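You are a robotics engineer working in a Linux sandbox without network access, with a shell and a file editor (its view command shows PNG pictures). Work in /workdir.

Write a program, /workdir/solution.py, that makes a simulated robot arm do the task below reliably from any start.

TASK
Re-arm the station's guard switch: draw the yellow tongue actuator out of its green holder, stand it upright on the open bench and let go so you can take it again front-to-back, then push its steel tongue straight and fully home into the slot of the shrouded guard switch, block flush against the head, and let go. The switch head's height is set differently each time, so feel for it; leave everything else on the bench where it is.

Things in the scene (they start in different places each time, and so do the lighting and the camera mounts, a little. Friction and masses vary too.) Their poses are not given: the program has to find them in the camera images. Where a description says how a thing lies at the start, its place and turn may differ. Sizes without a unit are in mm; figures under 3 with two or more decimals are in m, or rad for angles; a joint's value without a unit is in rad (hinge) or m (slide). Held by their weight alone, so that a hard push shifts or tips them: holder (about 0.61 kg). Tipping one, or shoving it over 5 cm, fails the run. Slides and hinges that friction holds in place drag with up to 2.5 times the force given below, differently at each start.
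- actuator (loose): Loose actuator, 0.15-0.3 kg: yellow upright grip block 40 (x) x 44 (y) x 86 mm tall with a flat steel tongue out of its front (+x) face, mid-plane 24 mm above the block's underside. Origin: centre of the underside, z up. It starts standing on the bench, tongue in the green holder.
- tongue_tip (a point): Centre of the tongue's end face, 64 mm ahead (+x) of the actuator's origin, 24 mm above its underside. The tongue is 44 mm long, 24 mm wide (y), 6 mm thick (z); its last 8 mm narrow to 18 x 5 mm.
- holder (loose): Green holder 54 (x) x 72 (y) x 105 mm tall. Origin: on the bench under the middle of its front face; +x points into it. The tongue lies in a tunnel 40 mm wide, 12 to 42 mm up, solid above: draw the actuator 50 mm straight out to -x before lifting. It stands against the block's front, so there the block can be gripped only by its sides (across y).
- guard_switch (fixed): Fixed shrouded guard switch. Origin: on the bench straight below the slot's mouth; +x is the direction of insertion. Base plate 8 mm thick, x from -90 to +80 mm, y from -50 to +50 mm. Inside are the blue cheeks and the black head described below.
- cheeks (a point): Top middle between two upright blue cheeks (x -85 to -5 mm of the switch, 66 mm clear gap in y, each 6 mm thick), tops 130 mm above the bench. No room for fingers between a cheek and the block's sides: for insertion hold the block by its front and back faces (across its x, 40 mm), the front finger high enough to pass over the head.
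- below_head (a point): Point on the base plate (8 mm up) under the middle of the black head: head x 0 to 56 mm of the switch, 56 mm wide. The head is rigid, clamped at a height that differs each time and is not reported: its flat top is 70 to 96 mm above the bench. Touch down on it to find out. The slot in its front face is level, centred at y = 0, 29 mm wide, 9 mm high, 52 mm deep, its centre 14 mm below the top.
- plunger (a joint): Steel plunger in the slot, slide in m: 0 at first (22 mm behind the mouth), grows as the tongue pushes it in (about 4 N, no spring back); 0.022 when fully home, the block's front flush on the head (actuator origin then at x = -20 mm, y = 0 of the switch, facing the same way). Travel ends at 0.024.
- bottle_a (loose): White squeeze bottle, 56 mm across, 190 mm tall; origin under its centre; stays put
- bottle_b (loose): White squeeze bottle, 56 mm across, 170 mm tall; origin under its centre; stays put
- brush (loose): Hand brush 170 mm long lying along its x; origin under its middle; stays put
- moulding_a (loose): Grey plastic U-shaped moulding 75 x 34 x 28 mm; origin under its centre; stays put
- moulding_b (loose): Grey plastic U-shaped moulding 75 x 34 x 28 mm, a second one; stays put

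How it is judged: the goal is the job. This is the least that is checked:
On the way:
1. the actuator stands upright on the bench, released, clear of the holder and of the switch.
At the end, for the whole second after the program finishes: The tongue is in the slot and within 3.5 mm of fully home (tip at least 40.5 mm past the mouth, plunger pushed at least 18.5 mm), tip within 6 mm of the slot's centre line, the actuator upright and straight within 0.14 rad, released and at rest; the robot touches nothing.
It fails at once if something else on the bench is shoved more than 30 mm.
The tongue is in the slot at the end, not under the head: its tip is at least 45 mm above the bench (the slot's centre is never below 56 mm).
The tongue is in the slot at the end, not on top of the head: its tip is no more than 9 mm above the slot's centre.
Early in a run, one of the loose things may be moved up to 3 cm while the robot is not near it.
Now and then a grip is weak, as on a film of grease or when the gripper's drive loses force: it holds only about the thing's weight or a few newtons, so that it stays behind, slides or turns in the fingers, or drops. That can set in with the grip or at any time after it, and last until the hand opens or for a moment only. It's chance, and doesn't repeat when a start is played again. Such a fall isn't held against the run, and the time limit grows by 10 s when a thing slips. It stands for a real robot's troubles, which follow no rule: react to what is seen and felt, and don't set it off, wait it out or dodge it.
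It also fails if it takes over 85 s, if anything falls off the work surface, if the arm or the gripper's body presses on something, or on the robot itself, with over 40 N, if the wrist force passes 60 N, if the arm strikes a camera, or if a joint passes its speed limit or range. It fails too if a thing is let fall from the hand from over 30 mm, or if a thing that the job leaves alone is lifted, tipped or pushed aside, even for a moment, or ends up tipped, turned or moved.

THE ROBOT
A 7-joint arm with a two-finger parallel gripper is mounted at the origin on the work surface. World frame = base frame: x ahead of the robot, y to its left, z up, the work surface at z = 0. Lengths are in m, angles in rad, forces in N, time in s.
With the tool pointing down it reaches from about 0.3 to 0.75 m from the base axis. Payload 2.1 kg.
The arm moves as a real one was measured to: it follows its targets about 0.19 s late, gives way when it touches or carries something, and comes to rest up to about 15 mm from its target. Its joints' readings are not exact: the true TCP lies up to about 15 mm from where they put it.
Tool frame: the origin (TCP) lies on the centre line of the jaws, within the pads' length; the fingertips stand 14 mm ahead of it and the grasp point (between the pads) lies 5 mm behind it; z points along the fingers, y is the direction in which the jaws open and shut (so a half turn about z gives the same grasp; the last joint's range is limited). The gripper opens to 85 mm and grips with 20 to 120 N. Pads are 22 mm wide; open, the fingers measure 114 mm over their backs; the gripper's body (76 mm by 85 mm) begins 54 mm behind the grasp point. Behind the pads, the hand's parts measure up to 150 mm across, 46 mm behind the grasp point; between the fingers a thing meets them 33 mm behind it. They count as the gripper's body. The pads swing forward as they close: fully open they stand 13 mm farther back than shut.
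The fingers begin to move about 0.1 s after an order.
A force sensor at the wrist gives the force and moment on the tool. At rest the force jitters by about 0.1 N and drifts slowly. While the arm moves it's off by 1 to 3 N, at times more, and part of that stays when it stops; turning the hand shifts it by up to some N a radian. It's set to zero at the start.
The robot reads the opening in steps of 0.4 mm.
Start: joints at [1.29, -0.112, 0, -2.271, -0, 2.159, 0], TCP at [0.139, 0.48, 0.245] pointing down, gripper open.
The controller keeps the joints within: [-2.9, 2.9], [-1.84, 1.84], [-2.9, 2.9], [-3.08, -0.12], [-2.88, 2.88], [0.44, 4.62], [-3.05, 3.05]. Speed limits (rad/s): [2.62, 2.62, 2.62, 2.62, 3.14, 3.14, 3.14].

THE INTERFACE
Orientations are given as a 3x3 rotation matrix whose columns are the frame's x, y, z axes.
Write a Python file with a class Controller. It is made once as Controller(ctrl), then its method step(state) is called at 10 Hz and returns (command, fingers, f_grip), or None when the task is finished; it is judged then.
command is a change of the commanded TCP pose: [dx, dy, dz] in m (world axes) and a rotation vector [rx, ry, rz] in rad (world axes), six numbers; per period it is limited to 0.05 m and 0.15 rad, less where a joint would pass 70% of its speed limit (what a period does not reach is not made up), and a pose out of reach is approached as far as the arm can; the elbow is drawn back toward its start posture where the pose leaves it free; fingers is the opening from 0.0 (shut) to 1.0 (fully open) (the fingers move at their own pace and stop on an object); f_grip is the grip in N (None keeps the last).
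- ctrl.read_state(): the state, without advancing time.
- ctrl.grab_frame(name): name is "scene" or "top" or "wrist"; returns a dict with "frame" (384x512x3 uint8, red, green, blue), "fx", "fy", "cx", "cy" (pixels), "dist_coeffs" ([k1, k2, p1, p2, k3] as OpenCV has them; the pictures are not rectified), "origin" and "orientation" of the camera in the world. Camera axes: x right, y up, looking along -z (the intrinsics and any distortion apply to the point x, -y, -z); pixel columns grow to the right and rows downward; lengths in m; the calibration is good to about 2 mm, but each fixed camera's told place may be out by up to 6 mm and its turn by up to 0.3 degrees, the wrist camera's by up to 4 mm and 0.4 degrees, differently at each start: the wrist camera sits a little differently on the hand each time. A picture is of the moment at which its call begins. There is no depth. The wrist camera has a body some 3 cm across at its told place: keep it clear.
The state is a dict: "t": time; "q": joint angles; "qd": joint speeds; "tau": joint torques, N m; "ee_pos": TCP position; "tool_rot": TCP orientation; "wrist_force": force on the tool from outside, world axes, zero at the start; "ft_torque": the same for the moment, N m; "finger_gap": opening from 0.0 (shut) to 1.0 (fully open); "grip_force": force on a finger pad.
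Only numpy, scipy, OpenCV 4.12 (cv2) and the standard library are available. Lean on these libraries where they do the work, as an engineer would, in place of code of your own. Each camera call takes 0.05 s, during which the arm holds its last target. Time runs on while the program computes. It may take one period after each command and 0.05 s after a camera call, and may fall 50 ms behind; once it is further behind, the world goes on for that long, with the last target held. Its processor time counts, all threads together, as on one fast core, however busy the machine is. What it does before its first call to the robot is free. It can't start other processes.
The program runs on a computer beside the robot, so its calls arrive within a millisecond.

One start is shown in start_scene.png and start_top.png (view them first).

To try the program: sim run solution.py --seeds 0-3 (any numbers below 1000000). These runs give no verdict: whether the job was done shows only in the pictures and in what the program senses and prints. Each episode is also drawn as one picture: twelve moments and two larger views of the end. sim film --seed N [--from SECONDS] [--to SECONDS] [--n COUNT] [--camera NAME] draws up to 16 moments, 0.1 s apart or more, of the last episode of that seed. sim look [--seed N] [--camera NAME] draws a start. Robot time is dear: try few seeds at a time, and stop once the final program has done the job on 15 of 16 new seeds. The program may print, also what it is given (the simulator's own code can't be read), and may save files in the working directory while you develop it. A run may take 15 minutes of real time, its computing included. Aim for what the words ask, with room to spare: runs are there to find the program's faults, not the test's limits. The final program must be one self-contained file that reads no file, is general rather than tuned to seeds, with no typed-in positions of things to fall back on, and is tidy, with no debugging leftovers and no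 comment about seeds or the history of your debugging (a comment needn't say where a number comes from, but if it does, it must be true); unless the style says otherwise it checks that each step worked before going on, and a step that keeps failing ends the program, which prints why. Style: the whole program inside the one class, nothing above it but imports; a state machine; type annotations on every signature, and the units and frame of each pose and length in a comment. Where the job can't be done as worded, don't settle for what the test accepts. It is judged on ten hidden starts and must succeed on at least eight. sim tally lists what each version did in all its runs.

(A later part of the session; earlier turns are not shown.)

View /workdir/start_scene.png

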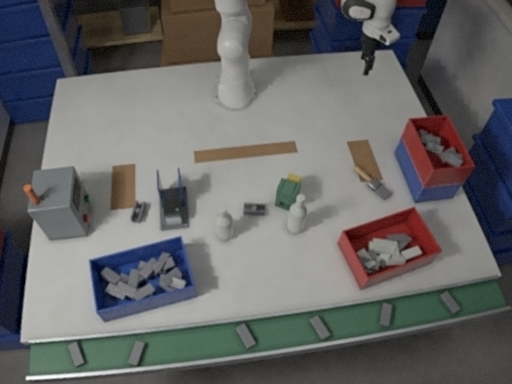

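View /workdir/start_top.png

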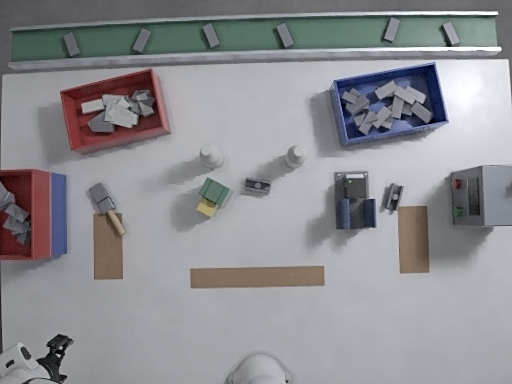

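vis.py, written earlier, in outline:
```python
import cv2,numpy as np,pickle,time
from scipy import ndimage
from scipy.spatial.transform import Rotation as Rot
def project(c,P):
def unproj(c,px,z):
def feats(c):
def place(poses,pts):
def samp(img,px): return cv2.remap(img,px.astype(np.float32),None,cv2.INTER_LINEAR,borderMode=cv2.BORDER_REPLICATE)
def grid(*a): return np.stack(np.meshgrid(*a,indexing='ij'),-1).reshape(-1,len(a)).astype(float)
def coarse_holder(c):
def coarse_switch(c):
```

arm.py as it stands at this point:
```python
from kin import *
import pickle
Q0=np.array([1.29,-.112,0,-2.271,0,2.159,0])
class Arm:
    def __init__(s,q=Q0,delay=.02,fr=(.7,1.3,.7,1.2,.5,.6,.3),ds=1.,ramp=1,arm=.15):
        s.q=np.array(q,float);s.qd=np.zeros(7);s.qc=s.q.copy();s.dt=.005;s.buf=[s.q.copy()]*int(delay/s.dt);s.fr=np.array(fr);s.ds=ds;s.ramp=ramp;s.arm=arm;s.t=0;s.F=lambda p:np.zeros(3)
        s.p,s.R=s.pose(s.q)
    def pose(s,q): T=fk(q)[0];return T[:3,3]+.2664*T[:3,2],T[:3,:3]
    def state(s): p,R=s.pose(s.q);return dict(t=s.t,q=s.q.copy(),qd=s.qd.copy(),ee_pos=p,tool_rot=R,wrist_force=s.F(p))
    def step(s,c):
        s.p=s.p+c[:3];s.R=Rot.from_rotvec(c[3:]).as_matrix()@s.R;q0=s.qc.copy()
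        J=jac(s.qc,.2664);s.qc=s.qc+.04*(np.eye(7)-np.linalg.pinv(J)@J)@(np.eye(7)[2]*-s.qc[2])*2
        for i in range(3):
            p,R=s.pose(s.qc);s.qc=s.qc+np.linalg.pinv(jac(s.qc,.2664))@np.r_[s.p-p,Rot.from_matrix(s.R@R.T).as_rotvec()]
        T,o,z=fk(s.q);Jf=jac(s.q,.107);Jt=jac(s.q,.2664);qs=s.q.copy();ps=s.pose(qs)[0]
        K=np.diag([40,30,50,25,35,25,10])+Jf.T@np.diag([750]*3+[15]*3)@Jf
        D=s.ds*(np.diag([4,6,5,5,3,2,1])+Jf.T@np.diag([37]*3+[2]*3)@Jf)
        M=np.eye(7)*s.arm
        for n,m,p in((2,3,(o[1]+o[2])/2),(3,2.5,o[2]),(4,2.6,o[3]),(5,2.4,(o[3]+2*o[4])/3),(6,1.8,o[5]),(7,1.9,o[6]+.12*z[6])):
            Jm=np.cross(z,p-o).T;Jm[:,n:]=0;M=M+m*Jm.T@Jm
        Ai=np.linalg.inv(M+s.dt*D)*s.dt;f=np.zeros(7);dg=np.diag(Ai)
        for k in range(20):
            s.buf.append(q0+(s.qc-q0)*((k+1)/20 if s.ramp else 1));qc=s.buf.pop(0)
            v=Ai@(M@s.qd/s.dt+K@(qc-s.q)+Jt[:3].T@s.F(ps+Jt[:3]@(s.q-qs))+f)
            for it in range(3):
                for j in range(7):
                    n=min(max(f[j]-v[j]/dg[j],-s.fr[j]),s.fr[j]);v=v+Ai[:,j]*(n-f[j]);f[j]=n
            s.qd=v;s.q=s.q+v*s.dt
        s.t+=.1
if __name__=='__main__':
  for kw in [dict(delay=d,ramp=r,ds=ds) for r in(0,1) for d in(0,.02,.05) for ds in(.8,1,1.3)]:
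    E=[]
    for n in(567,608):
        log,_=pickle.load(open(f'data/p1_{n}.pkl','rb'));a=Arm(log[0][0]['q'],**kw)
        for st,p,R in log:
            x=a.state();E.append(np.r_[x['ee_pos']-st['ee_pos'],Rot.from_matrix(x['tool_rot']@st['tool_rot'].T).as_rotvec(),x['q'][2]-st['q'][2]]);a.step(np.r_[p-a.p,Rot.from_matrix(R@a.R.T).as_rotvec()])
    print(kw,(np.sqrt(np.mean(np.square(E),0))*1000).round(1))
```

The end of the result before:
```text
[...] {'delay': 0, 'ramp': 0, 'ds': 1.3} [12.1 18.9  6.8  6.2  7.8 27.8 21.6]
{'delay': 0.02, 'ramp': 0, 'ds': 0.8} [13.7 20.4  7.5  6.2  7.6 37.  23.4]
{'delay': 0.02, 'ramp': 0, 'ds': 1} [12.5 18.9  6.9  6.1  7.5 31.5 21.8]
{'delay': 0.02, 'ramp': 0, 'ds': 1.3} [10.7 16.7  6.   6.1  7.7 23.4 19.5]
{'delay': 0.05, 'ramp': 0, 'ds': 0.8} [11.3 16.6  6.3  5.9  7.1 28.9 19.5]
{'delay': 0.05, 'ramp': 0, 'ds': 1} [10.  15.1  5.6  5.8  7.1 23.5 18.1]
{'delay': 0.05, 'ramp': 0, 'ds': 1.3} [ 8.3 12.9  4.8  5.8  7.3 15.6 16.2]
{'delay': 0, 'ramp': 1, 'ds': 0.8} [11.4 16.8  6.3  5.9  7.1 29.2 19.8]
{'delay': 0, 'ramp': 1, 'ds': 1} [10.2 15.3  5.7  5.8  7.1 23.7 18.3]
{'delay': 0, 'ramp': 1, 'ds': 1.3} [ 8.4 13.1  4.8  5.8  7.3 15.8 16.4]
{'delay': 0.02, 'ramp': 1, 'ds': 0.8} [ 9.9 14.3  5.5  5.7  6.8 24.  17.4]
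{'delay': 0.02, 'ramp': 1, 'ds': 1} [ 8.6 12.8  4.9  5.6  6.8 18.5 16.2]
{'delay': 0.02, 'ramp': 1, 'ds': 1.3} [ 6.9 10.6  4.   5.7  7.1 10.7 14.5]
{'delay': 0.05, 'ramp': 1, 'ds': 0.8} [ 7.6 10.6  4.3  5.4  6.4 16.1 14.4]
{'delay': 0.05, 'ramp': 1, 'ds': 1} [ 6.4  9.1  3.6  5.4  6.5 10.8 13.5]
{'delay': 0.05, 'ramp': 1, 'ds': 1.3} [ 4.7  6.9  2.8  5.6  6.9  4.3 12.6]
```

```bash
cd /workdir; sed -i 's/for r in(0,1) for d in(0,.02,.05) for ds in(.8,1,1.3)/for r in(1,) for d,ds in((.02,2.8),(.06,2.2),(.1,1.6),(.12,1.3),(.14,1),(.16,1),(.16,.7),(.18,.5),(.18,.3),(.2,.3))/' arm.py; OMP_NUM_THREADS=1 python3 arm.py; python3 -c "
import pickle,numpy as np
for n in(567,608):
  log,_=pickle.load(open(f'data/p1_{n}.pkl','rb'))
  P=np.array([l[1] for l in log]);X=np.array([l[0]['ee_pos'] for l in log])
  yw=lambda R:np.arctan2(R[1,0],R[0,0])
  P=np.c_[P,[yw(l[2]) for l in log]];X=np.c_[X,[yw(l[0]['tool_rot']) for l in log]]
  dP=np.diff(P,axis=0);dX=np.diff(X,axis=0)
  print((dP[33:50,2]*1000).round(1),(dX[33:50,2]*1000).round(1),sep='\n')
"
```

```text
{'delay': 0.02, 'ramp': 1, 'ds': 2.8} [ 4.   2.3  2.8  8.  10.6 30.5 15.1]
{'delay': 0.06, 'ramp': 1, 'ds': 2.2} [ 3.1  1.8  2.   7.   9.  25.1 14.5]
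{'delay': 0.1, 'ramp': 1, 'ds': 1.6} [ 2.9  2.1  1.1  5.9  7.4 19.6 13.9]
{'delay': 0.12, 'ramp': 1, 'ds': 1.3} [ 3.1  2.4  0.8  5.4  6.5 16.9 13.7]
{'delay': 0.14, 'ramp': 1, 'ds': 1} [ 3.5  2.7  0.9  5.   5.8 14.1 13.4]
{'delay': 0.16, 'ramp': 1, 'ds': 1} [ 4.5  5.1  1.4  5.   5.7 19.3 15.1]
{'delay': 0.16, 'ramp': 1, 'ds': 0.7} [ 3.9  3.1  1.2  4.8  5.3 11.4 13.1]
{'delay': 0.18, 'ramp': 1, 'ds': 0.5} [ 4.5  4.   1.6  4.9  5.4 11.3 13.4]
{'delay': 0.18, 'ramp': 1, 'ds': 0.3} [ 4.5  2.9  1.8  5.3  5.8  6.7 12.1]
{'delay': 0.2, 'ramp': 1, 'ds': 0.3} [ 5.1  5.   2.   5.2  5.7 11.3 13.7]
[  0.   -3.1  -8.4 -12.3 -15.  -16.3 -16.3 -15.  -12.3  -8.4  -3.1   0.
   0.    0.    0.    0.    0. ]
[ -0.3  -0.4  -0.4  -0.6  -1.1  -4.4  -9.5 -14.4 -17.3 -17.6 -15.9 -12.6
  -8.2  -3.4  -0.5  -0.3  -0.4]
[  0.   -3.1  -8.4 -12.3 -15.  -16.3 -16.3 -15.  -12.3  -8.4  -3.1   0.
   0.    0.    0.    0.    0. ]
[ -0.2  -0.1  -0.2  -0.3  -1.9  -5.8 -10.7 -15.2 -17.7 -17.7 -15.8 -12.3
  -7.9  -3.   -0.2  -0.1  -0.1]
```

```bash
cd /workdir; cat > fitf.py <<'E'
from arm import *
from scipy.optimize import least_squares
from multiprocessing import Pool
logs=[pickle.load(open(f'data/p1_{n}.pkl','rb'))[0] for n in(567,608)]
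def res(x):
    E=[]
    for log in logs:
        a=Arm(log[0][0]['q'],delay=.12,ds=1.1,fr=x)
        for i,(st,p,R) in enumerate(log):
            x_=a.state()
            if np.linalg.norm(p-log[max(i-5,0)][1])<.008:E.append(np.r_[x_['ee_pos']-st['ee_pos'],.2*Rot.from_matrix(x_['tool_rot']@st['tool_rot'].T).as_rotvec()])
            a.step(np.r_[p-a.p,Rot.from_matrix(R@a.R.T).as_rotvec()])
    return np.ravel(E)*1000
x=np.array([.7,1.3,.7,1.2,.5,.6,.3])
with Pool(4) as P:
  for it in range(4):
    r=P.map(res,[x]+[x+.08*e for e in np.eye(7)]);J=(np.array(r[1:])-r[0]).T/.08
    print(x.round(2),np.sqrt((r[0].reshape(-1,6)**2).mean(0)).round(2));x=np.maximum(x-np.linalg.solve(J.T@J+20*np.eye(7),J.T@r[0]),.05)
E
cat > tune.py <<'E'
from arm import *
from multiprocessing import Pool
def down(y): return np.array([[np.cos(y),np.sin(y),0],[np.sin(y),-np.cos(y),0],[0,0,-1.]])
F0=np.array([.7,1.3,.7,1.2,.5,.6,.3])
def test(a):
    al,ffs,g,dl=a;out=[]
    for seed in range(3):
        rng=np.random.default_rng(seed)
        A=Arm([.5*(seed-1),.2,0.1,-2.2,0,2.4,0],delay=.12,ds=1.1,fr=F0*rng.uniform(.7,1.4,7));A.F=lambda p:np.array([0,0,-2.])
        p=A.p.copy();yaw=np.arctan2(A.R[1,0],A.R[0,0]);tr=[];mark=[]
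        for d,T,w,lin in(([0,0,-.05],1,2,0),([.05,.08,0],1.2,1,0),([.004,-.005,0],.4,1,0),([0,0,-.06],1.2,1,0),([-.02,0,.003],.8,1,0),([0,0,-.02],.8,1,0),([.05,0,0],2.5,1,1)):
            n=int(T*10)
            for i in range(1,n+1): u=i/n;tr.append(p+np.array(d)*(u if lin else u*u*(3-2*u)))
            p=tr[-1];tr+=[p]*int(w*10);mark.append(len(tr)-1)
        d=np.zeros(6);s=np.zeros(7);H=[(np.r_[tr[0],0,0,0],d)]*4;E=[]
        for r in tr:
            st=A.state();x=np.r_[st['ee_pos'],Rot.from_matrix(st['tool_rot']@down(yaw).T).as_rotvec()];r=np.r_[r,0,0,0]
            e=.8*H[-3][0]+.2*H[-4][0]-x;E.append(e)
            d=d+al*(e+.8*H[-3][1]+.2*H[-4][1]-d)
            J=jac(st['q'],.2664);Jp=np.linalg.pinv(J);Jf=jac(st['q'],.107);K=np.diag([40,30,50,25,35,25,10])+Jf.T@np.diag([750]*3+[15]*3)@Jf
            s=np.clip(s+(Jp@(r-H[-1][0]+g*e)+.1*(np.eye(7)-Jp@J)@st['qd'])/dl,-1,1)
            c=r+d+J@np.linalg.solve(K,ffs*F0*s);H.append((r,d))
            A.step(np.r_[c[:3]-A.p,Rot.from_matrix(Rot.from_rotvec(c[3:]).as_matrix()@down(yaw)@A.R.T).as_rotvec()])
        E=np.array(E)*1000;N=np.linalg.norm
        out.append([N(E[mark[1:],:3],axis=1).mean(),N(E[mark[1:],:3],axis=1).max(),N(E[mark[1:],3:],axis=1).mean(),np.abs(E[mark[-2]:,2]).max(),N(E[mark[2]:mark[3],:2],axis=1).max()])
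    return a,np.mean(out,0).round(2)
if __name__=='__main__':
  with Pool(4) as P:
    for r in P.map(test,[(0,0,0,1),(.4,0,0,1),(.8,0,0,1)]+[(al,f,g,dl) for al in(.3,.6) for f in(.6,.9) for g in(0,.15,.4) for dl in(.0005,.002)]):print(*r)
E
export OMP_NUM_THREADS=1; python3 fitf.py; python3 tune.py
```

```text
[0.7 1.3 0.7 1.2 0.5 0.6 0.3] [1.56 1.04 0.67 0.89 1.07 0.62]
[0.86 1.39 0.87 1.35 0.74 0.57 0.38] [1.37 1.11 0.62 0.55 0.94 0.47]
[0.92 1.39 1.   1.36 0.82 0.58 0.39] [1.39 1.1  0.62 0.52 0.88 0.45]
[1.03 1.39 1.06 1.36 0.84 0.58 0.4 ] [1.38 1.1  0.61 0.53 0.88 0.45]
(0, 0, 0, 1) [ 4.22  7.08 16.68  2.08  9.69]
(0.4, 0, 0, 1) [1.21 2.41 5.15 0.91 5.82]
(0.8, 0, 0, 1) [1.59 2.93 4.22 1.71 4.36]
(0.3, 0.6, 0, 0.0005) [1.23 2.23 3.64 1.58 5.37]
(0.3, 0.6, 0, 0.002) [1.21 2.06 3.79 1.42 4.99]
(0.3, 0.6, 0.15, 0.0005) [0.95 1.55 2.49 1.54 3.45]
(0.3, 0.6, 0.15, 0.002) [1.06 1.94 2.52 1.49 3.4 ]
(0.3, 0.6, 0.4, 0.0005) [0.93 1.56 2.43 1.49 3.38]
(0.3, 0.6, 0.4, 0.002) [1.04 1.63 2.53 1.58 3.36]
(0.3, 0.9, 0, 0.0005) [1.53 3.07 3.53 2.44 4.81]
(0.3, 0.9, 0, 0.002) [1.51 2.93 4.08 2.81 3.94]
(0.3, 0.9, 0.15, 0.0005) [1.15 1.65 1.83 1.01 2.12]
(0.3, 0.9, 0.15, 0.002) [1.06 1.87 1.83 1.37 2.5 ]
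(0.3, 0.9, 0.4, 0.0005) [0.94 1.39 1.93 0.77 2.17]
(0.3, 0.9, 0.4, 0.002) [1.09 1.67 1.97 1.1  2.05]
(0.6, 0.6, 0, 0.0005) [1.3  2.34 3.46 1.37 4.79]
(0.6, 0.6, 0, 0.002) [1.44 2.99 3.56 2.77 4.35]
(0.6, 0.6, 0.15, 0.0005) [1.01 1.67 1.83 1.5  2.78]
(0.6, 0.6, 0.15, 0.002) [1.01 1.81 2.23 1.6  3.03]
(0.6, 0.6, 0.4, 0.0005) [1.01 1.66 1.89 1.36 2.96]
(0.6, 0.6, 0.4, 0.002) [1.06 1.74 2.04 1.55 3.16]
(0.6, 0.9, 0, 0.0005) [1.42 2.76 2.92 3.38 5.05]
(0.6, 0.9, 0, 0.002) [1.6  3.52 2.89 4.19 4.03]
(0.6, 0.9, 0.15, 0.0005) [1.29 2.01 1.91 1.48 2.15]
(0.6, 0.9, 0.15, 0.002) [1.31 2.65 2.21 1.62 2.79]
(0.6, 0.9, 0.4, 0.0005) [1.09 1.82 2.29 1.07 2.19]
(0.6, 0.9, 0.4, 0.002) [1.58 2.24 1.87 1.84 2.16]
```

```bash
cd /workdir; cat > v2.py <<'E'
from vis import *
L=[]
for i in range(12):
    d=pickle.load(open(f'data/s{i}.pkl','rb'));c=d['wrist'];st=d['st']
    im=cv2.resize(c['frame'],None,fx=3,fy=3,interpolation=cv2.INTER_CUBIC);im=(255*(im/255)**.6).astype(np.uint8)
    for s in(-1,1):
        P=np.array([[-.011,s*.05,-.036],[-.011,s*.05,.001],[-.011,s*.0425,.001],[.011,s*.0425,.001],[.011,s*.0425,-.036]])
        p=project(c,P@st['tool_rot'].T+st['ee_pos'])*3+1
        cv2.polylines(im,[p.round().astype(np.int32)],False,(255,0,0))
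    L.append(np.hstack([im[720:1100,330:586],im[720:1100,1200:1456]]))
cv2.imwrite('m.png',np.vstack([np.hstack(L[i*3:i*3+3]) for i in range(4)])[...,::-1])
E
python3 v2.py
```

View /workdir/m.png

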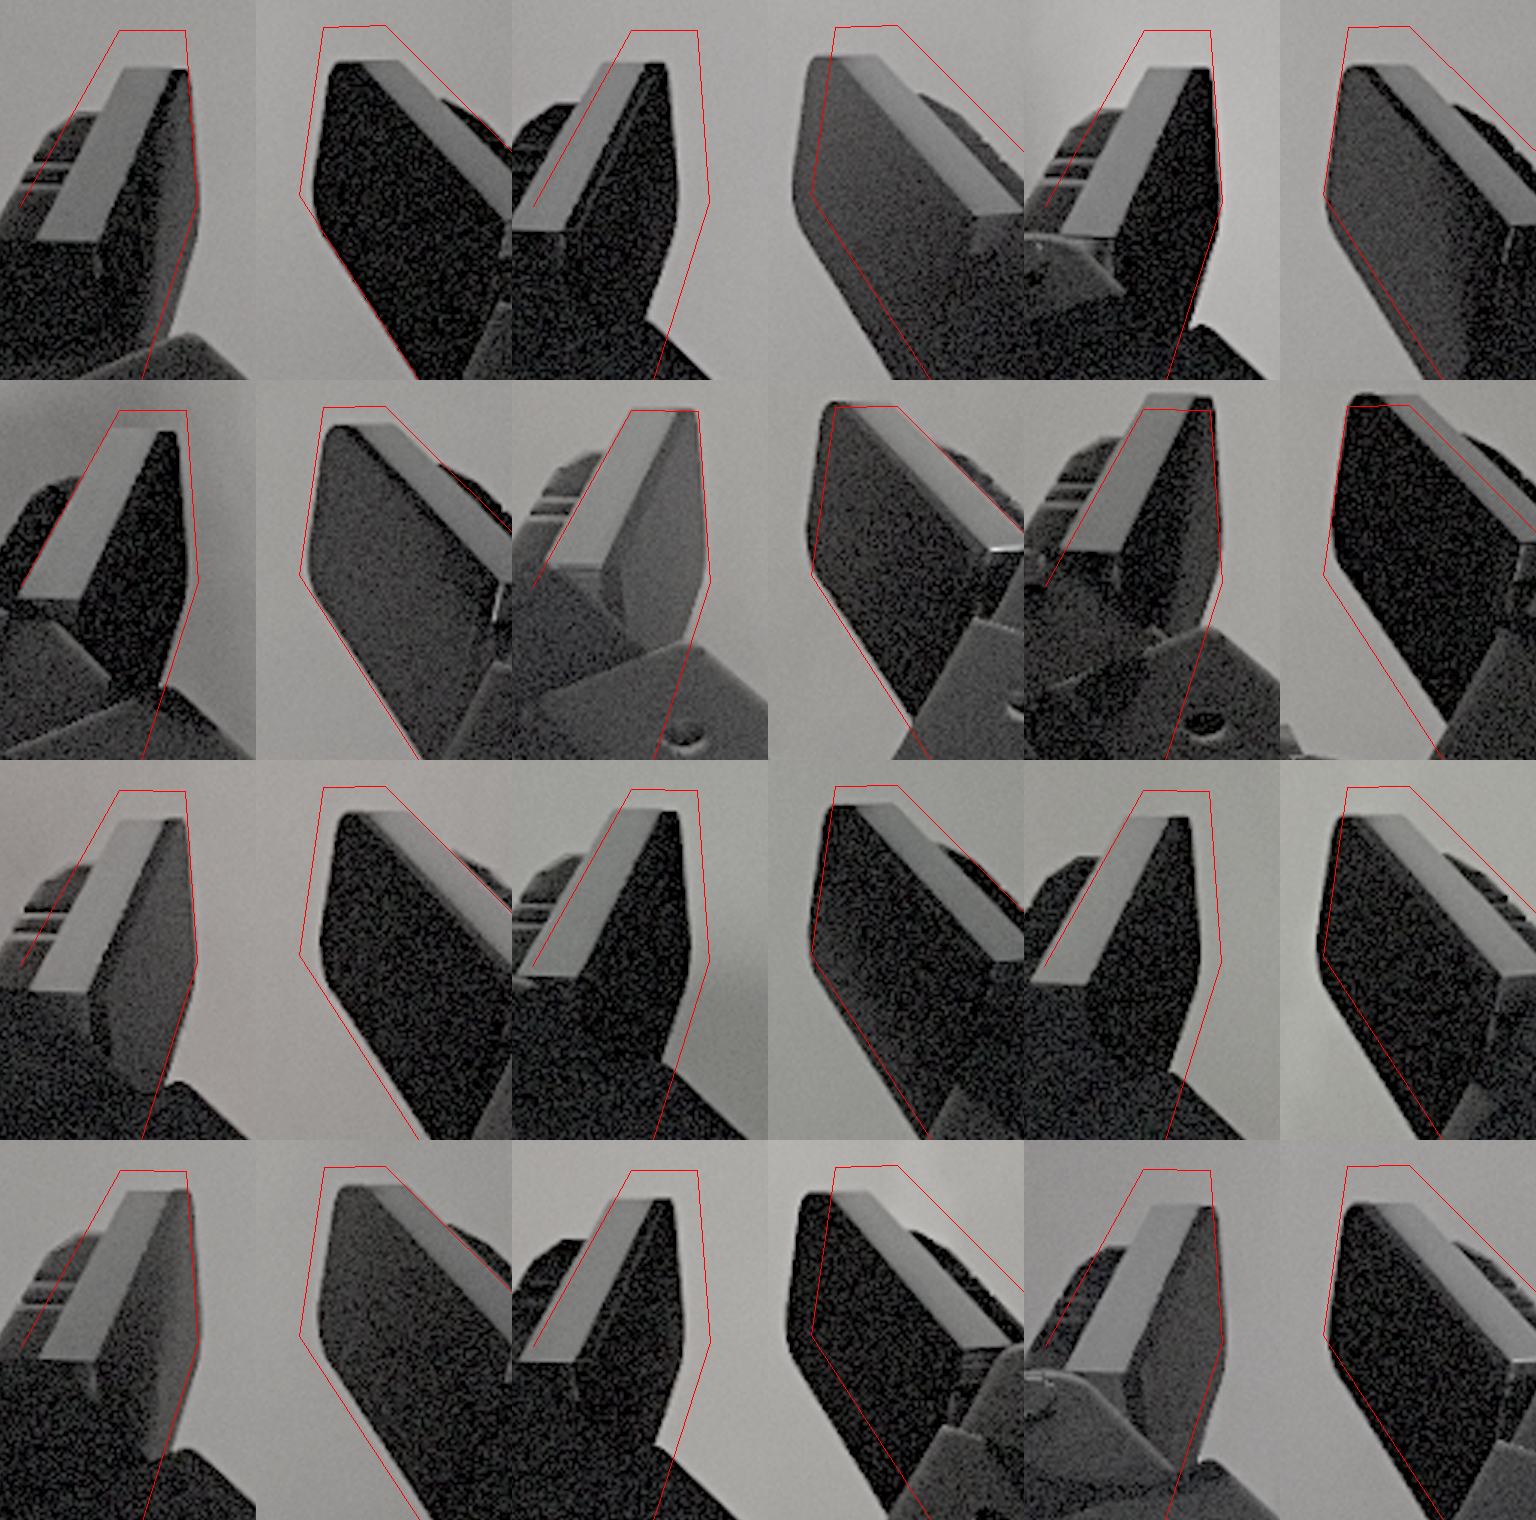

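```bash
cd /workdir; cat > part_head.py <<'E'
from typing import Any, Callable, Generator, Optional, Sequence

import cv2
import numpy as np
from scipy.optimize import least_squares
from scipy.spatial.transform import Rotation


class Controller:
    """Re-arms the guard switch.

    A state machine: each `_state_*` method is a generator that yields once per
    control period and returns the name of the next state.

    Lengths are in m, angles in rad, forces in N and times in s. A pose is a 4x4
    matrix that maps its own frame into the world (base) frame unless a comment
    names another parent. A box is (x0, y0, z0, x1, y1, z1) in its owner's frame.
    """

    Steps = Generator[None, None, Any]  # a motion: yields each period, returns its result

    # Actuator frame, m.
    BLOCK = (-0.020, -0.022, 0.0, 0.020, 0.022, 0.086)
    TONGUE = (0.020, -0.012, 0.021, 0.064, 0.012, 0.027)
    MIDDLE = (0.0, 0.0, 0.043)
    TIP = (0.064, 0.0, 0.024)
    HOLDER = (0.020, -0.036, 0.0, 0.074, 0.036, 0.105)  # while the actuator is parked in it
    # Switch frame, m.
    PLATE = (-0.090, -0.050, 0.0, 0.080, 0.050, 0.008)
    CHEEKS = ((-0.085, -0.039, 0.008, -0.005, -0.033, 0.130),
              (-0.085, 0.033, 0.008, -0.005, 0.039, 0.130))
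    HEAD_TOPS = (0.070, 0.096)  # range of the height of the head's top
    SLOT_BELOW_TOP = 0.014
    HOME_DEPTH = 0.044  # tip past the mouth when the block is flush

    STROKE = 0.085  # m between the open pads
    GRIP_FORCE = 90.0  # N
    PERIOD = 0.1  # s
    LAG = 0.32  # s from ordering a pose to being there
    FLANGE_TO_TCP = 0.1594  # m along tool z
    # Modified Denavit-Hartenberg rows of the arm: a (m), d (m), alpha (quarter turns).
    LINKS = ((0, 0.333, 0), (0, 0, -1), (0, 0.316, 1), (0.0825, 0, 1),
             (-0.0825, 0.384, -1), (0, 0, 1), (0.088, 0.107, 1))
    # Approximate model of the arm's give, used to cancel its joints' friction.
    JOINT_STIFFNESS = (40, 30, 50, 25, 35, 25, 10)  # N m/rad
    FLANGE_STIFFNESS = (750, 750, 750, 15, 15, 15)  # N/m and N m/rad, world axes
    JOINT_FRICTION = (0.75, 1.15, 0.75, 1.1, 0.6, 0.5, 0.32)  # N m

E
cat > part_vis.py <<'E'
    # ------------------------------------------------------------------ geometry

    @staticmethod
    def _pose(position: Sequence[float] = (0, 0, 0),
              turn: Sequence[float] = (0, 0, 0)) -> np.ndarray:
        """Pose from a position (m) and a rotation vector (rad) in the parent frame."""
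        pose = np.eye(4)
        pose[:3, :3] = Rotation.from_rotvec(turn).as_matrix()
        pose[:3, 3] = position
        return pose

    @staticmethod
    def _apply(pose: np.ndarray, points: Any) -> np.ndarray:
        """Points (m) of the pose's own frame, expressed in its parent frame."""
        return np.asarray(points) @ pose[:3, :3].T + pose[:3, 3]

    @staticmethod
    def _gap(goal: np.ndarray, pose: np.ndarray) -> np.ndarray:
        """Shift (m) and rotation vector (rad), in parent axes, that take pose to goal."""
        turn = Rotation.from_matrix(goal[:3, :3] @ pose[:3, :3].T).as_rotvec()
        return np.r_[goal[:3, 3] - pose[:3, 3], turn]

    @staticmethod
    def _yaw(pose: np.ndarray) -> float:
        """Heading (rad) of the pose's x axis in its parent frame."""
        return float(np.arctan2(pose[1, 0], pose[0, 0]))

    @staticmethod
    def _grid(*axes: Any) -> np.ndarray:
        """Every combination of the given values, one per row."""
        return np.stack(np.meshgrid(*axes, indexing="ij"), -1).reshape(-1, len(axes)).astype(float)

    @staticmethod
    def _span(reach: float, pitch: float) -> np.ndarray:
        """Values from -reach to reach, about pitch apart."""
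        return np.linspace(-reach, reach, 2 * round(reach / pitch) + 1)

    def _moved(self, pose: np.ndarray, shift: Any, turn: Any = (0, 0, 0)) -> np.ndarray:
        """The pose shifted (m) and turned about its own origin (rad), in parent axes."""
        moved = self._pose(turn=turn) @ pose
        moved[:3, 3] = pose[:3, 3] + shift
        return moved

    def _level(self, pose: np.ndarray) -> np.ndarray:
        """The pose with its tilt taken out."""
        return self._pose(pose[:3, 3], (0, 0, self._yaw(pose)))

    def _corners(self, box: Sequence[float]) -> np.ndarray:
        """The eight corners (m) of a box in its owner's frame."""
        return self._grid(*zip(box[:3], box[3:]))

    @staticmethod
    def _head(top: float) -> tuple:
        """Box of the switch's head (m, switch frame) for a height of its top."""
        return 0.0, -0.028, top - 0.028, 0.056, 0.028, top

    def _hand_boxes(self) -> list:
        """Boxes (m, tool frame) that enclose the fingers at their present opening."""
        half = self.now["finger_gap"] * self.STROKE / 2
        tip = 0.015 - 0.013 * self.now["finger_gap"] ** 2
        side = [(-0.012, half, tip - 0.040, 0.012, half + 0.010, tip),
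                (-0.016, half, -0.090, 0.016, half + 0.032, tip - 0.020),
                (-0.021, 0.0, -0.090, 0.021, 0.080, tip - 0.037)]
        return side + [(x0, -y1, z0, x1, -y0, z1) for x0, y0, z0, x1, y1, z1 in side]

    # -------------------------------------------------------------------- vision

    def _look(self, camera: str) -> dict:
        """Take a picture and add its colour and edge maps."""
        self.now = self.ctrl.read_state()
        view = dict(self.ctrl.grab_frame(camera), tool=self._tool(), hand=self._hand_boxes())
        if camera == "wrist":
            view["origin"] = view["origin"] + view["tool"][:3, :3] @ self.mount_error
        rgb = cv2.GaussianBlur(view["frame"].astype(np.float32), (0, 0), 0.8)
        rgb /= np.median(rgb[::8, ::8]) + 1
        red, green, blue = cv2.split(rgb)
        light = (red + green + blue) / 3 + 0.15
        view["blue"] = (blue - red) / light
        view["green"] = (green - np.maximum(red, blue)) / light
        view["yellow"] = (np.minimum(red, green) - blue - np.abs(red - green)) / light
        view["tones"] = cv2.merge([np.log(light), view["blue"], (green - red) / light])
        dx = cv2.Sobel(view["tones"], -1, 1, 0, scale=1 / 8)
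        dy = cv2.Sobel(view["tones"], -1, 0, 1, scale=1 / 8)
        xx, yy, xy = (cv2.transform(p, np.ones((1, 3))) for p in (dx * dx, dy * dy, dx * dy))
        view["contrast"] = np.sqrt(xx + yy)
        # Cosine and sine of twice the edge's normal angle, fading out on flat areas.
        scale = xx + yy + 0.04 ** 2
        view["grain"] = cv2.merge([(xx - yy) / scale, 2 * xy / scale])
        return view

    @staticmethod
    def _project(view: dict, points: np.ndarray) -> np.ndarray:
        """Pixels (column, row) of world points (m). The lenses distort radially only."""
        local = (points - view["origin"]) @ view["orientation"]
        depth = np.maximum(-local[..., 2], 1e-3)
        x, y = local[..., 0] / depth, -local[..., 1] / depth
        k1, k2, _, _, k3 = view["dist_coeffs"]
        r2 = np.minimum(x * x + y * y, 1.5)
        gain = 1 + r2 * (k1 + r2 * (k2 + r2 * k3))
        return np.stack([view["fx"] * gain * x + view["cx"], view["fy"] * gain * y + view["cy"]], -1)

    @staticmethod
    def _unproject(view: dict, pixel: Any, height: float) -> np.ndarray:
        """World point (m) at the given height (m) that is seen at a pixel."""
        matrix = np.array([[view["fx"], 0, view["cx"]], [0, view["fy"], view["cy"]], [0, 0, 1]])
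        x, y = cv2.undistortPoints(np.array([[pixel]], float), matrix, view["dist_coeffs"]).ravel()
        ray = view["orientation"] @ (x, -y, -1)
        return view["origin"] + ray * (height - view["origin"][2]) / ray[2]

    @staticmethod
    def _sample(image: np.ndarray, pixels: np.ndarray) -> np.ndarray:
        """Image values at a 2-D table of (column, row) positions; zero outside."""
        return cv2.remap(image, pixels.astype(np.float32), None, cv2.INTER_LINEAR)

    def _outline(self, view: dict, pose: np.ndarray, boxes: Sequence, pitch: float,
                 screens: Sequence = ()) -> np.ndarray:
        """Visible edge samples of boxes, pitch (m) apart: rows of point (m) and direction,
        both in the pose's own frame. Screens are (pose, boxes) of things in the way."""
        rows = []
        for box in boxes:
            for axis in range(3):
                axes = list(zip(box[:3], box[3:]))
                low, high = axes[axis]
                count = int((high - low) / pitch)
                axes[axis] = np.linspace(low, high, 2 * count + 1)[1::2]
                points = self._grid(*axes)
                rows.append(np.c_[points, np.tile(np.eye(3)[axis], (len(points), 1))])
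        edges = np.vstack(rows)
        world = self._apply(pose, edges[:, :3])
        pixels = self._project(view, world)
        seen = ((pixels > 8) & (pixels < np.array(view["blue"].shape[::-1]) - 8)).all(1)
        for owner, solids in ((pose, boxes), (view["tool"], view["hand"]), *screens):
            inverse = np.linalg.inv(owner)
            eye = self._apply(inverse, view["origin"])
            rays = self._apply(inverse, world)[:, None] - eye + 1e-12
            low = (np.array(solids)[:, :3] + 1e-4 - eye) / rays
            high = (np.array(solids)[:, 3:] - 1e-4 - eye) / rays
            enter, leave = np.minimum(low, high).max(2), np.maximum(low, high).min(2)
            seen &= ~((enter < leave) & (enter < 1) & (leave > 0)).any(1)
        return edges[seen]

    def _normals(self, view: dict, pose: np.ndarray, edges: np.ndarray) -> tuple:
        """Pixels of edge samples, and the edges' unit normals in the picture."""
        pixels = self._project(view, self._apply(pose, edges[:, :3]))
        along = self._project(view, self._apply(pose, edges[:, :3] + 1e-3 * edges[:, 3:])) - pixels
        along /= np.linalg.norm(along, axis=1, keepdims=True) + 1e-9
        return pixels, along[:, ::-1] * (1, -1)

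    def _search(self, view: dict, pose: np.ndarray, edges: np.ndarray,
                shifts: np.ndarray, blur: float) -> tuple:
        """Best (edge agreement, pose) among shifts (m, world axes); blur is in pixels."""
        if len(edges) < 8:
            return 0.0, pose
        if ("grain", blur) not in view:
            view["grain", blur] = cv2.GaussianBlur(view["grain"], (0, 0), blur)
        nx, ny = self._normals(view, pose, edges)[1].T
        pixels = self._project(view, self._apply(pose, edges[:, :3]) + shifts[:, None])
        grain = self._sample(view["grain", blur], pixels)
        scores = (grain[..., 0] @ (nx * nx - ny * ny) + grain[..., 1] @ (2 * nx * ny)) / len(edges)
        return float(scores.max()), self._moved(pose, shifts[scores.argmax()])

    def _refine(self, view: dict, pose: np.ndarray, edges: np.ndarray,
                slack: Sequence[float]) -> tuple:
        """Fit edge samples to the picture: (share of samples that lie on an edge, pose).
        Slack is how far the pose may be out: three shifts (m), three turns (rad), own axes."""
        if len(edges) < 8:
            return 0.0, pose

        def varied(change: np.ndarray) -> np.ndarray:
            return pose @ self._pose(*np.split(change * slack, 2))

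        def misfit(change: np.ndarray, found: np.ndarray, normals: np.ndarray) -> np.ndarray:
            pixels = self._project(view, self._apply(varied(change), edges[:, :3]))
            return np.r_[((pixels - found) * normals).sum(1), change]

        change = np.zeros(6)
        for reach in (6, 4, 3):  # pixels searched to either side
            pixels, normals = self._normals(view, varied(change), edges)
            offsets = self._span(reach + 0.5, 0.25)
            tones = self._sample(view["tones"], pixels[:, None] + offsets[:, None] * normals[:, None])
            slope = np.linalg.norm(tones[:, 4:] - tones[:, :-4], axis=2)
            offsets = offsets[2:-2]
            nearest = (slope * np.exp(-0.5 * (offsets / reach) ** 2)).argmax(1)
            sharp = slope.max(1) > 0.02
            found = pixels + offsets[nearest, None] * normals
            fit = least_squares(misfit, change, args=(found, normals * sharp[:, None]),
                                loss="cauchy", f_scale=reach / 4, max_nfev=8)
            change = fit.x
        return float(np.mean(sharp & (np.abs(fit.fun[:-6]) < 1.5))), varied(change)

    def _calibrate_mount(self) -> bool:
        """Find the wrist camera's true place on the hand from the open pads' outline."""
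        rows = []
        for side in (-1, 1):
            # Rim of the pad, m, tool frame.
            rim = np.array([(-0.011, 0.049, 0.001), (-0.011, 0.0425, 0.001),
                            (0.011, 0.0425, 0.001), (0.011, 0.0425, -0.016)]) * (1, side, 1)
            for start, end in zip(rim, rim[1:]):
                rows += [np.r_[start + share * (end - start), np.sign(end - start)]
                         for share in np.linspace(0.2, 0.8, 8)]
        edges, view = np.array(rows), self._look("wrist")
        shifts = self._grid(*[self._span(0.005, 0.001)] * 3)
        pose = self._search(view, view["tool"], edges, shifts, 1.5)[1]
        quality, pose = self._refine(view, pose, edges, (0.003,) * 3 + (0, 0, 0.005))
        if quality > 0.6:
            self.mount_error = self.mount_error - (np.linalg.inv(view["tool"]) @ pose)[:3, 3]
        return quality > 0.6

    def _spot_actuator(self, top: dict) -> Optional[np.ndarray]:
        """Rough pose of the actuator in the top view, taken to point at the green beside it."""
        yellow = cv2.blur(np.clip(top["yellow"], 0, 0.4), (11, 11))
        _, strength, _, pixel = cv2.minMaxLoc(yellow)
        if strength < 0.15:
            return None
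        centre = self._unproject(top, pixel, 0.07) * (1, 1, 0)
        lid = self._grid((0.026, 0.047, 0.068), self._span(0.03, 0.015), [self.HOLDER[5]])
        poses = [self._pose(centre, (0, 0, yaw)) for yaw in self._span(np.pi, 0.05)]
        pixels = self._project(top, np.array([self._apply(pose, lid) for pose in poses]))
        return poses[self._sample(top["green"], pixels).sum(1).argmax()]

    def _spot_switch(self, top: dict) -> Optional[np.ndarray]:
        """Rough pose of the switch in the top view: its outline around a small blue patch."""
        blue = top["blue"] - np.median(top["blue"])
        mask = (blue > 0.15).astype(np.uint8)
        vivid = (blue > 0.4).astype(np.uint8)
        for contour in cv2.findContours(vivid, cv2.RETR_EXTERNAL, cv2.CHAIN_APPROX_SIMPLE)[0]:
            if max(cv2.minAreaRect(contour)[1]) > 65:  # pixels: a bin, far longer than the cheeks
                cv2.drawContours(mask, [contour], 0, 0, cv2.FILLED)
                cv2.drawContours(mask, [contour], 0, 0, 11)
        mask = cv2.morphologyEx(mask, cv2.MORPH_CLOSE, np.ones((29, 29), np.uint8))
        _, _, stats, centres = cv2.connectedComponentsWithStats(mask)
        boxes = (self.PLATE, *self.CHEEKS, self._head(np.mean(self.HEAD_TOPS)))
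        wide = self._grid(self._span(0.02, 0.004), self._span(0.02, 0.004), [0])
        fits = [(0.0, np.eye(4))]
        for pixel in centres[1:][stats[1:, cv2.CC_STAT_AREA] > 80]:
            centre = self._unproject(top, pixel, 0.075) * (1, 1, 0)
            if 0.25 < np.linalg.norm(centre) < 0.78:
                for yaw in self._span(np.pi, 0.1):
                    pose = self._pose(centre, (0, 0, yaw)) @ self._pose((0.045, 0, 0))
                    fits.append(self._search(top, pose, self._outline(top, pose, boxes, 0.014), wide, 0.8))
        score, pose = max(fits, key=lambda fit: fit[0])
        return pose if score > 0.25 else None

    def _fit_switch(self, view: dict, reach: float, screens: Sequence = ()) -> bool:
        """Correct the switch's pose, out by up to reach (m), and estimate the head's height."""
        frame = (self.PLATE, *self.CHEEKS)
        hidden = [(self.switch, [self._head(self.head_top)]), *screens]
        edges = self._outline(view, self.switch, frame, 0.012, hidden)
        across = self._span(reach, 0.003)
        shifts = self._grid(across, across, self._span(reach / 2, 0.006))
        fits = [self._search(view, self._moved(self.switch, 0, (0, 0, yaw)), edges, shifts, 2.0)
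                for yaw in self._span(5 * reach, 0.03)]
        pose = max(fits, key=lambda fit: fit[0])[1]
        for _ in range(2):
            hidden[0] = (pose, hidden[0][1])
            edges = self._outline(view, pose, frame, 0.004, hidden)
            quality, pose = self._refine(view, pose, edges, (0.01, 0.01, 0.01, 0.004, 0.004, 0.05))
        if quality < 0.45:
            return False
        self.switch = pose
        fits = []
        for top in np.arange(self.HEAD_TOPS[0] - 0.002, self.HEAD_TOPS[1] + 0.002, 0.001):
            edges = self._outline(view, pose, [self._head(top)], 0.003, [(pose, frame), *screens])
            rim = edges[edges[:, 2] > top - 1e-6]
            fits.append((self._search(view, pose, rim, np.zeros((1, 3)), 1.5)[0], top))
        self.head_top = float(np.clip(max(fits)[1], *self.HEAD_TOPS))
        self.dbg = (quality, max(fits))
        return True

    def _fit_actuator(self, view: dict, guesses: Sequence, screens: Sequence) -> tuple:
        """Best (quality, pose) of the actuator; each guessed pose is first slid sideways
        onto the largest yellow patch in the picture."""
        _, _, stats, centres = cv2.connectedComponentsWithStats((view["yellow"] > 0.17).astype(np.uint8))
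        areas = stats[1:, cv2.CC_STAT_AREA]
        if areas.max(initial=0) < 600:
            return 0.0, guesses[0]
        boxes, fits = (self.BLOCK, self.TONGUE), []
        shifts = self._grid(self._span(0.008, 0.002), self._span(0.008, 0.002), self._span(0.01, 0.01))
        for pose in guesses:
            pixels = self._project(view, self._apply(pose, self._corners(self.BLOCK)))
            shape = cv2.moments(cv2.convexHull(pixels.astype(np.float32)))
            expected = np.array([shape["m10"], shape["m01"]]) / shape["m00"]
            height = self._apply(pose, self.MIDDLE)[2] + 0.01
            pose = self._moved(pose, self._unproject(view, centres[1 + areas.argmax()], height)
                               - self._unproject(view, expected, height))
            fits.append(self._search(view, pose, self._outline(view, pose, boxes, 0.008, screens), shifts, 2.0))
        pose = max(fits, key=lambda fit: fit[0])[1]
        for _ in range(2):
            edges = self._outline(view, pose, boxes, 0.003, screens)
            quality, pose = self._refine(view, pose, edges, (0.01, 0.01, 0.01, 0.004, 0.004, 0.1))
        return quality, pose

E
cat > draw.py <<'E'
import numpy as np,cv2
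def draw(C,view,items,k=1):
    im=cv2.resize(view['frame'],None,fx=k,fy=k,interpolation=cv2.INTER_CUBIC)[...,::-1].copy()
    for pose,boxes in items:
        e=C._outline(view,pose,boxes,.002,items)
        for p in C._project(view,C._apply(pose,e[:,:3])): cv2.circle(im,tuple(((p+.5)*k-.5).round().astype(int)),0 if k==1 else 1,(0,0,255),-1)
    return im
def sheet(L,n,f='m.png'):
    L=L+[L[0]*0]*(-len(L)%n);cv2.imwrite(f,np.vstack([np.hstack(L[i:i+n]) for i in range(0,len(L),n)]))
class Fake:
    def read_state(s): return s.st
    def grab_frame(s,n): return s.f
E
cat > v3.py <<'E'
exec(open('part_head.py').read()+open('part_vis.py').read()+'''
    def _tool(self):
        T=np.eye(4);T[:3,:3]=self.now['tool_rot'];T[:3,3]=self.now['ee_pos'];return T
''')
from draw import *
import pickle,time
np.set_printoptions(precision=1,suppress=True,linewidth=200)
C=Controller();C.ctrl=F=Fake();L=[];W=[]
for i in range(14):
    d=pickle.load(open(f'data/s{i}.pkl','rb'));F.st=d['st'];F.f=d['wrist'];C.mount_error=np.zeros(3);t=time.process_time()
    ok=C._calibrate_mount();t1=time.process_time();F.f=d['top'];top=C._look('top');a=C._spot_actuator(top);s=C._spot_switch(top)
    print(i,ok,C.mount_error*1000,s[:2,3]*1000,round(C._yaw(s),2),t1-t,time.process_time()-t1)
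    im=draw(C,top,[(s,(C.PLATE,*C.CHEEKS,C._head(.083)))],3);p=(C._project(top,s[:3,3])*3).astype(int);L.append(im[p[1]-110:p[1]+110,p[0]-110:p[0]+110])
    if i<2:
        log,fr=pickle.load(open(f'data/p1_{(608,567)[i]}.pkl','rb'))
        for n,f,st in fr[1:3]+fr[:2:-1]:
            F.st=st;F.f=f;t=time.process_time();v=C._look('wrist')
            if n=='a':
                q,a=C._fit_actuator(v,[C._moved(a,0,(0,0,y)) for y in C._span(.3,.1)],[(a,[C.HOLDER])]);print(q,C._gap(a,np.eye(4))*1000,time.process_time()-t);W.append(draw(C,v,[(a,[C.BLOCK,C.HOLDER])]))
            else:
                C.switch=s;C.head_top=.083;print(C._fit_switch(v,.024),C.dbg,C._gap(C.switch,np.eye(4))*1000,time.process_time()-t);W.append(draw(C,v,[(C.switch,(C.PLATE,*C.CHEEKS,C._head(C.head_top)))]))
sheet(L,7);sheet(W,3,'m2.png')
E
OMP_NUM_THREADS=1 python3 v3.py
```

View /workdir/m.png

View /workdir/m2.png

```text
0 True [-3.3  0.5  2.6] [ 482.7 -206.2] 0.2 0.024497857999999983 0.09417301
0.975 [ 614.3  291.8    9.3   10.9   -3.6 -547.7] 0.04590123800000001
0.9440993788819876 [ 614.2  292.3    7.6    6.6   -4.4 -544.4] 0.04528335400000005
True (0.8628158844765343, (0.6284477405828699, np.float64(0.07600000000000001))) [ 483.1 -217.8    4.1  -22.9   -4.5  118.5] 0.09174082099999992
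True (0.7832167832167832, (0.0, np.float64(0.09700000000000003))) [ 483.5 -222.     4.3  -19.8   -7.8  103.6] 0.09008778100000003
True (0.921832884097035, (0.6733528176373201, np.float64(0.07500000000000001))) [ 482.9 -222.3    4.   -16.5   -5.4  103.3] 0.11501368999999995
1 True [-2.9 -3.5  2. ] [454.1 347.2] -0.1 0.02439845900000004 0.17056616000000002
0.912 [ 580.1 -213.7   -5.3  -36.2   -7.8  616.6] 0.035751357000000095
0.9354838709677419 [ 579.7 -213.8    0.5  -32.4  -18.2  587.5] 0.03662654799999987
True (0.9395017793594306, (0.6413432290682913, np.float64(0.08300000000000002))) [ 465.6  337.4    4.3   11.3  -18.  -120.7] 0.07964158399999999
True (0.9120521172638436, (0.6177063355001989, np.float64(0.08100000000000002))) [ 465.3  333.3    6.5   10.2  -19.2 -115.6] 0.08901071900000002
True (0.8663239074550129, (0.6345089998587743, np.float64(0.08300000000000002))) [ 466.5  332.5    3.6    5.8  -16.7 -117.8] 0.1124468059999999
2 True [-4.3 -0.2  1.1] [ 627.9 -239.6] -0.3 0.018826154999999956 0.09193392900000008
3 True [-0.8 -0.7  3.1] [441.  293.4] -0.2 0.021668897000000076 0.17325047100000002
4 True [-0.2 -0.7 -1.7] [ 635.3 -227.1] -0.2 0.01902086500000011 0.166950897
5 True [ 1.6  0.3 -0.2] [528.7 363.7] -0.3 0.01784031300000022 0.0909865489999997
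6 True [-1.4  0.5  4.2] [ 650.7 -109.2] -0.1 0.020268425000000256 0.2552938949999999
7 True [-1.  -1.9  2.7] [510.7 215.4] 0.2 0.019901484999999663 0.1813965310000003
8 True [-2.3 -2.   2.4] [ 614.5 -304.3] -0.1 0.022786358000000284 0.09570165499999961
9 True [-1.3  0.9  2.2] [647.6 146.4] 0.3 0.021356906999999925 0.09379252100000013
10 True [-3.6 -3.2 -0.4] [ 644.7 -186.5] 0.2 0.021965016999999865 0.17424146600000023
11 True [-4.2  0.4  0.5] [ 382.  -306.6] -0.3 0.017507623000000194 0.09108335200000006
12 True [-0.  -1.1  3.9] [440.8 378.2] -0.3 0.01680345300000008 0.09234646899999976
13 True [-1.4  1.2  3.2] [514.7 266.9] -0.41 0.019432575000000174 0.17001692199999985
```

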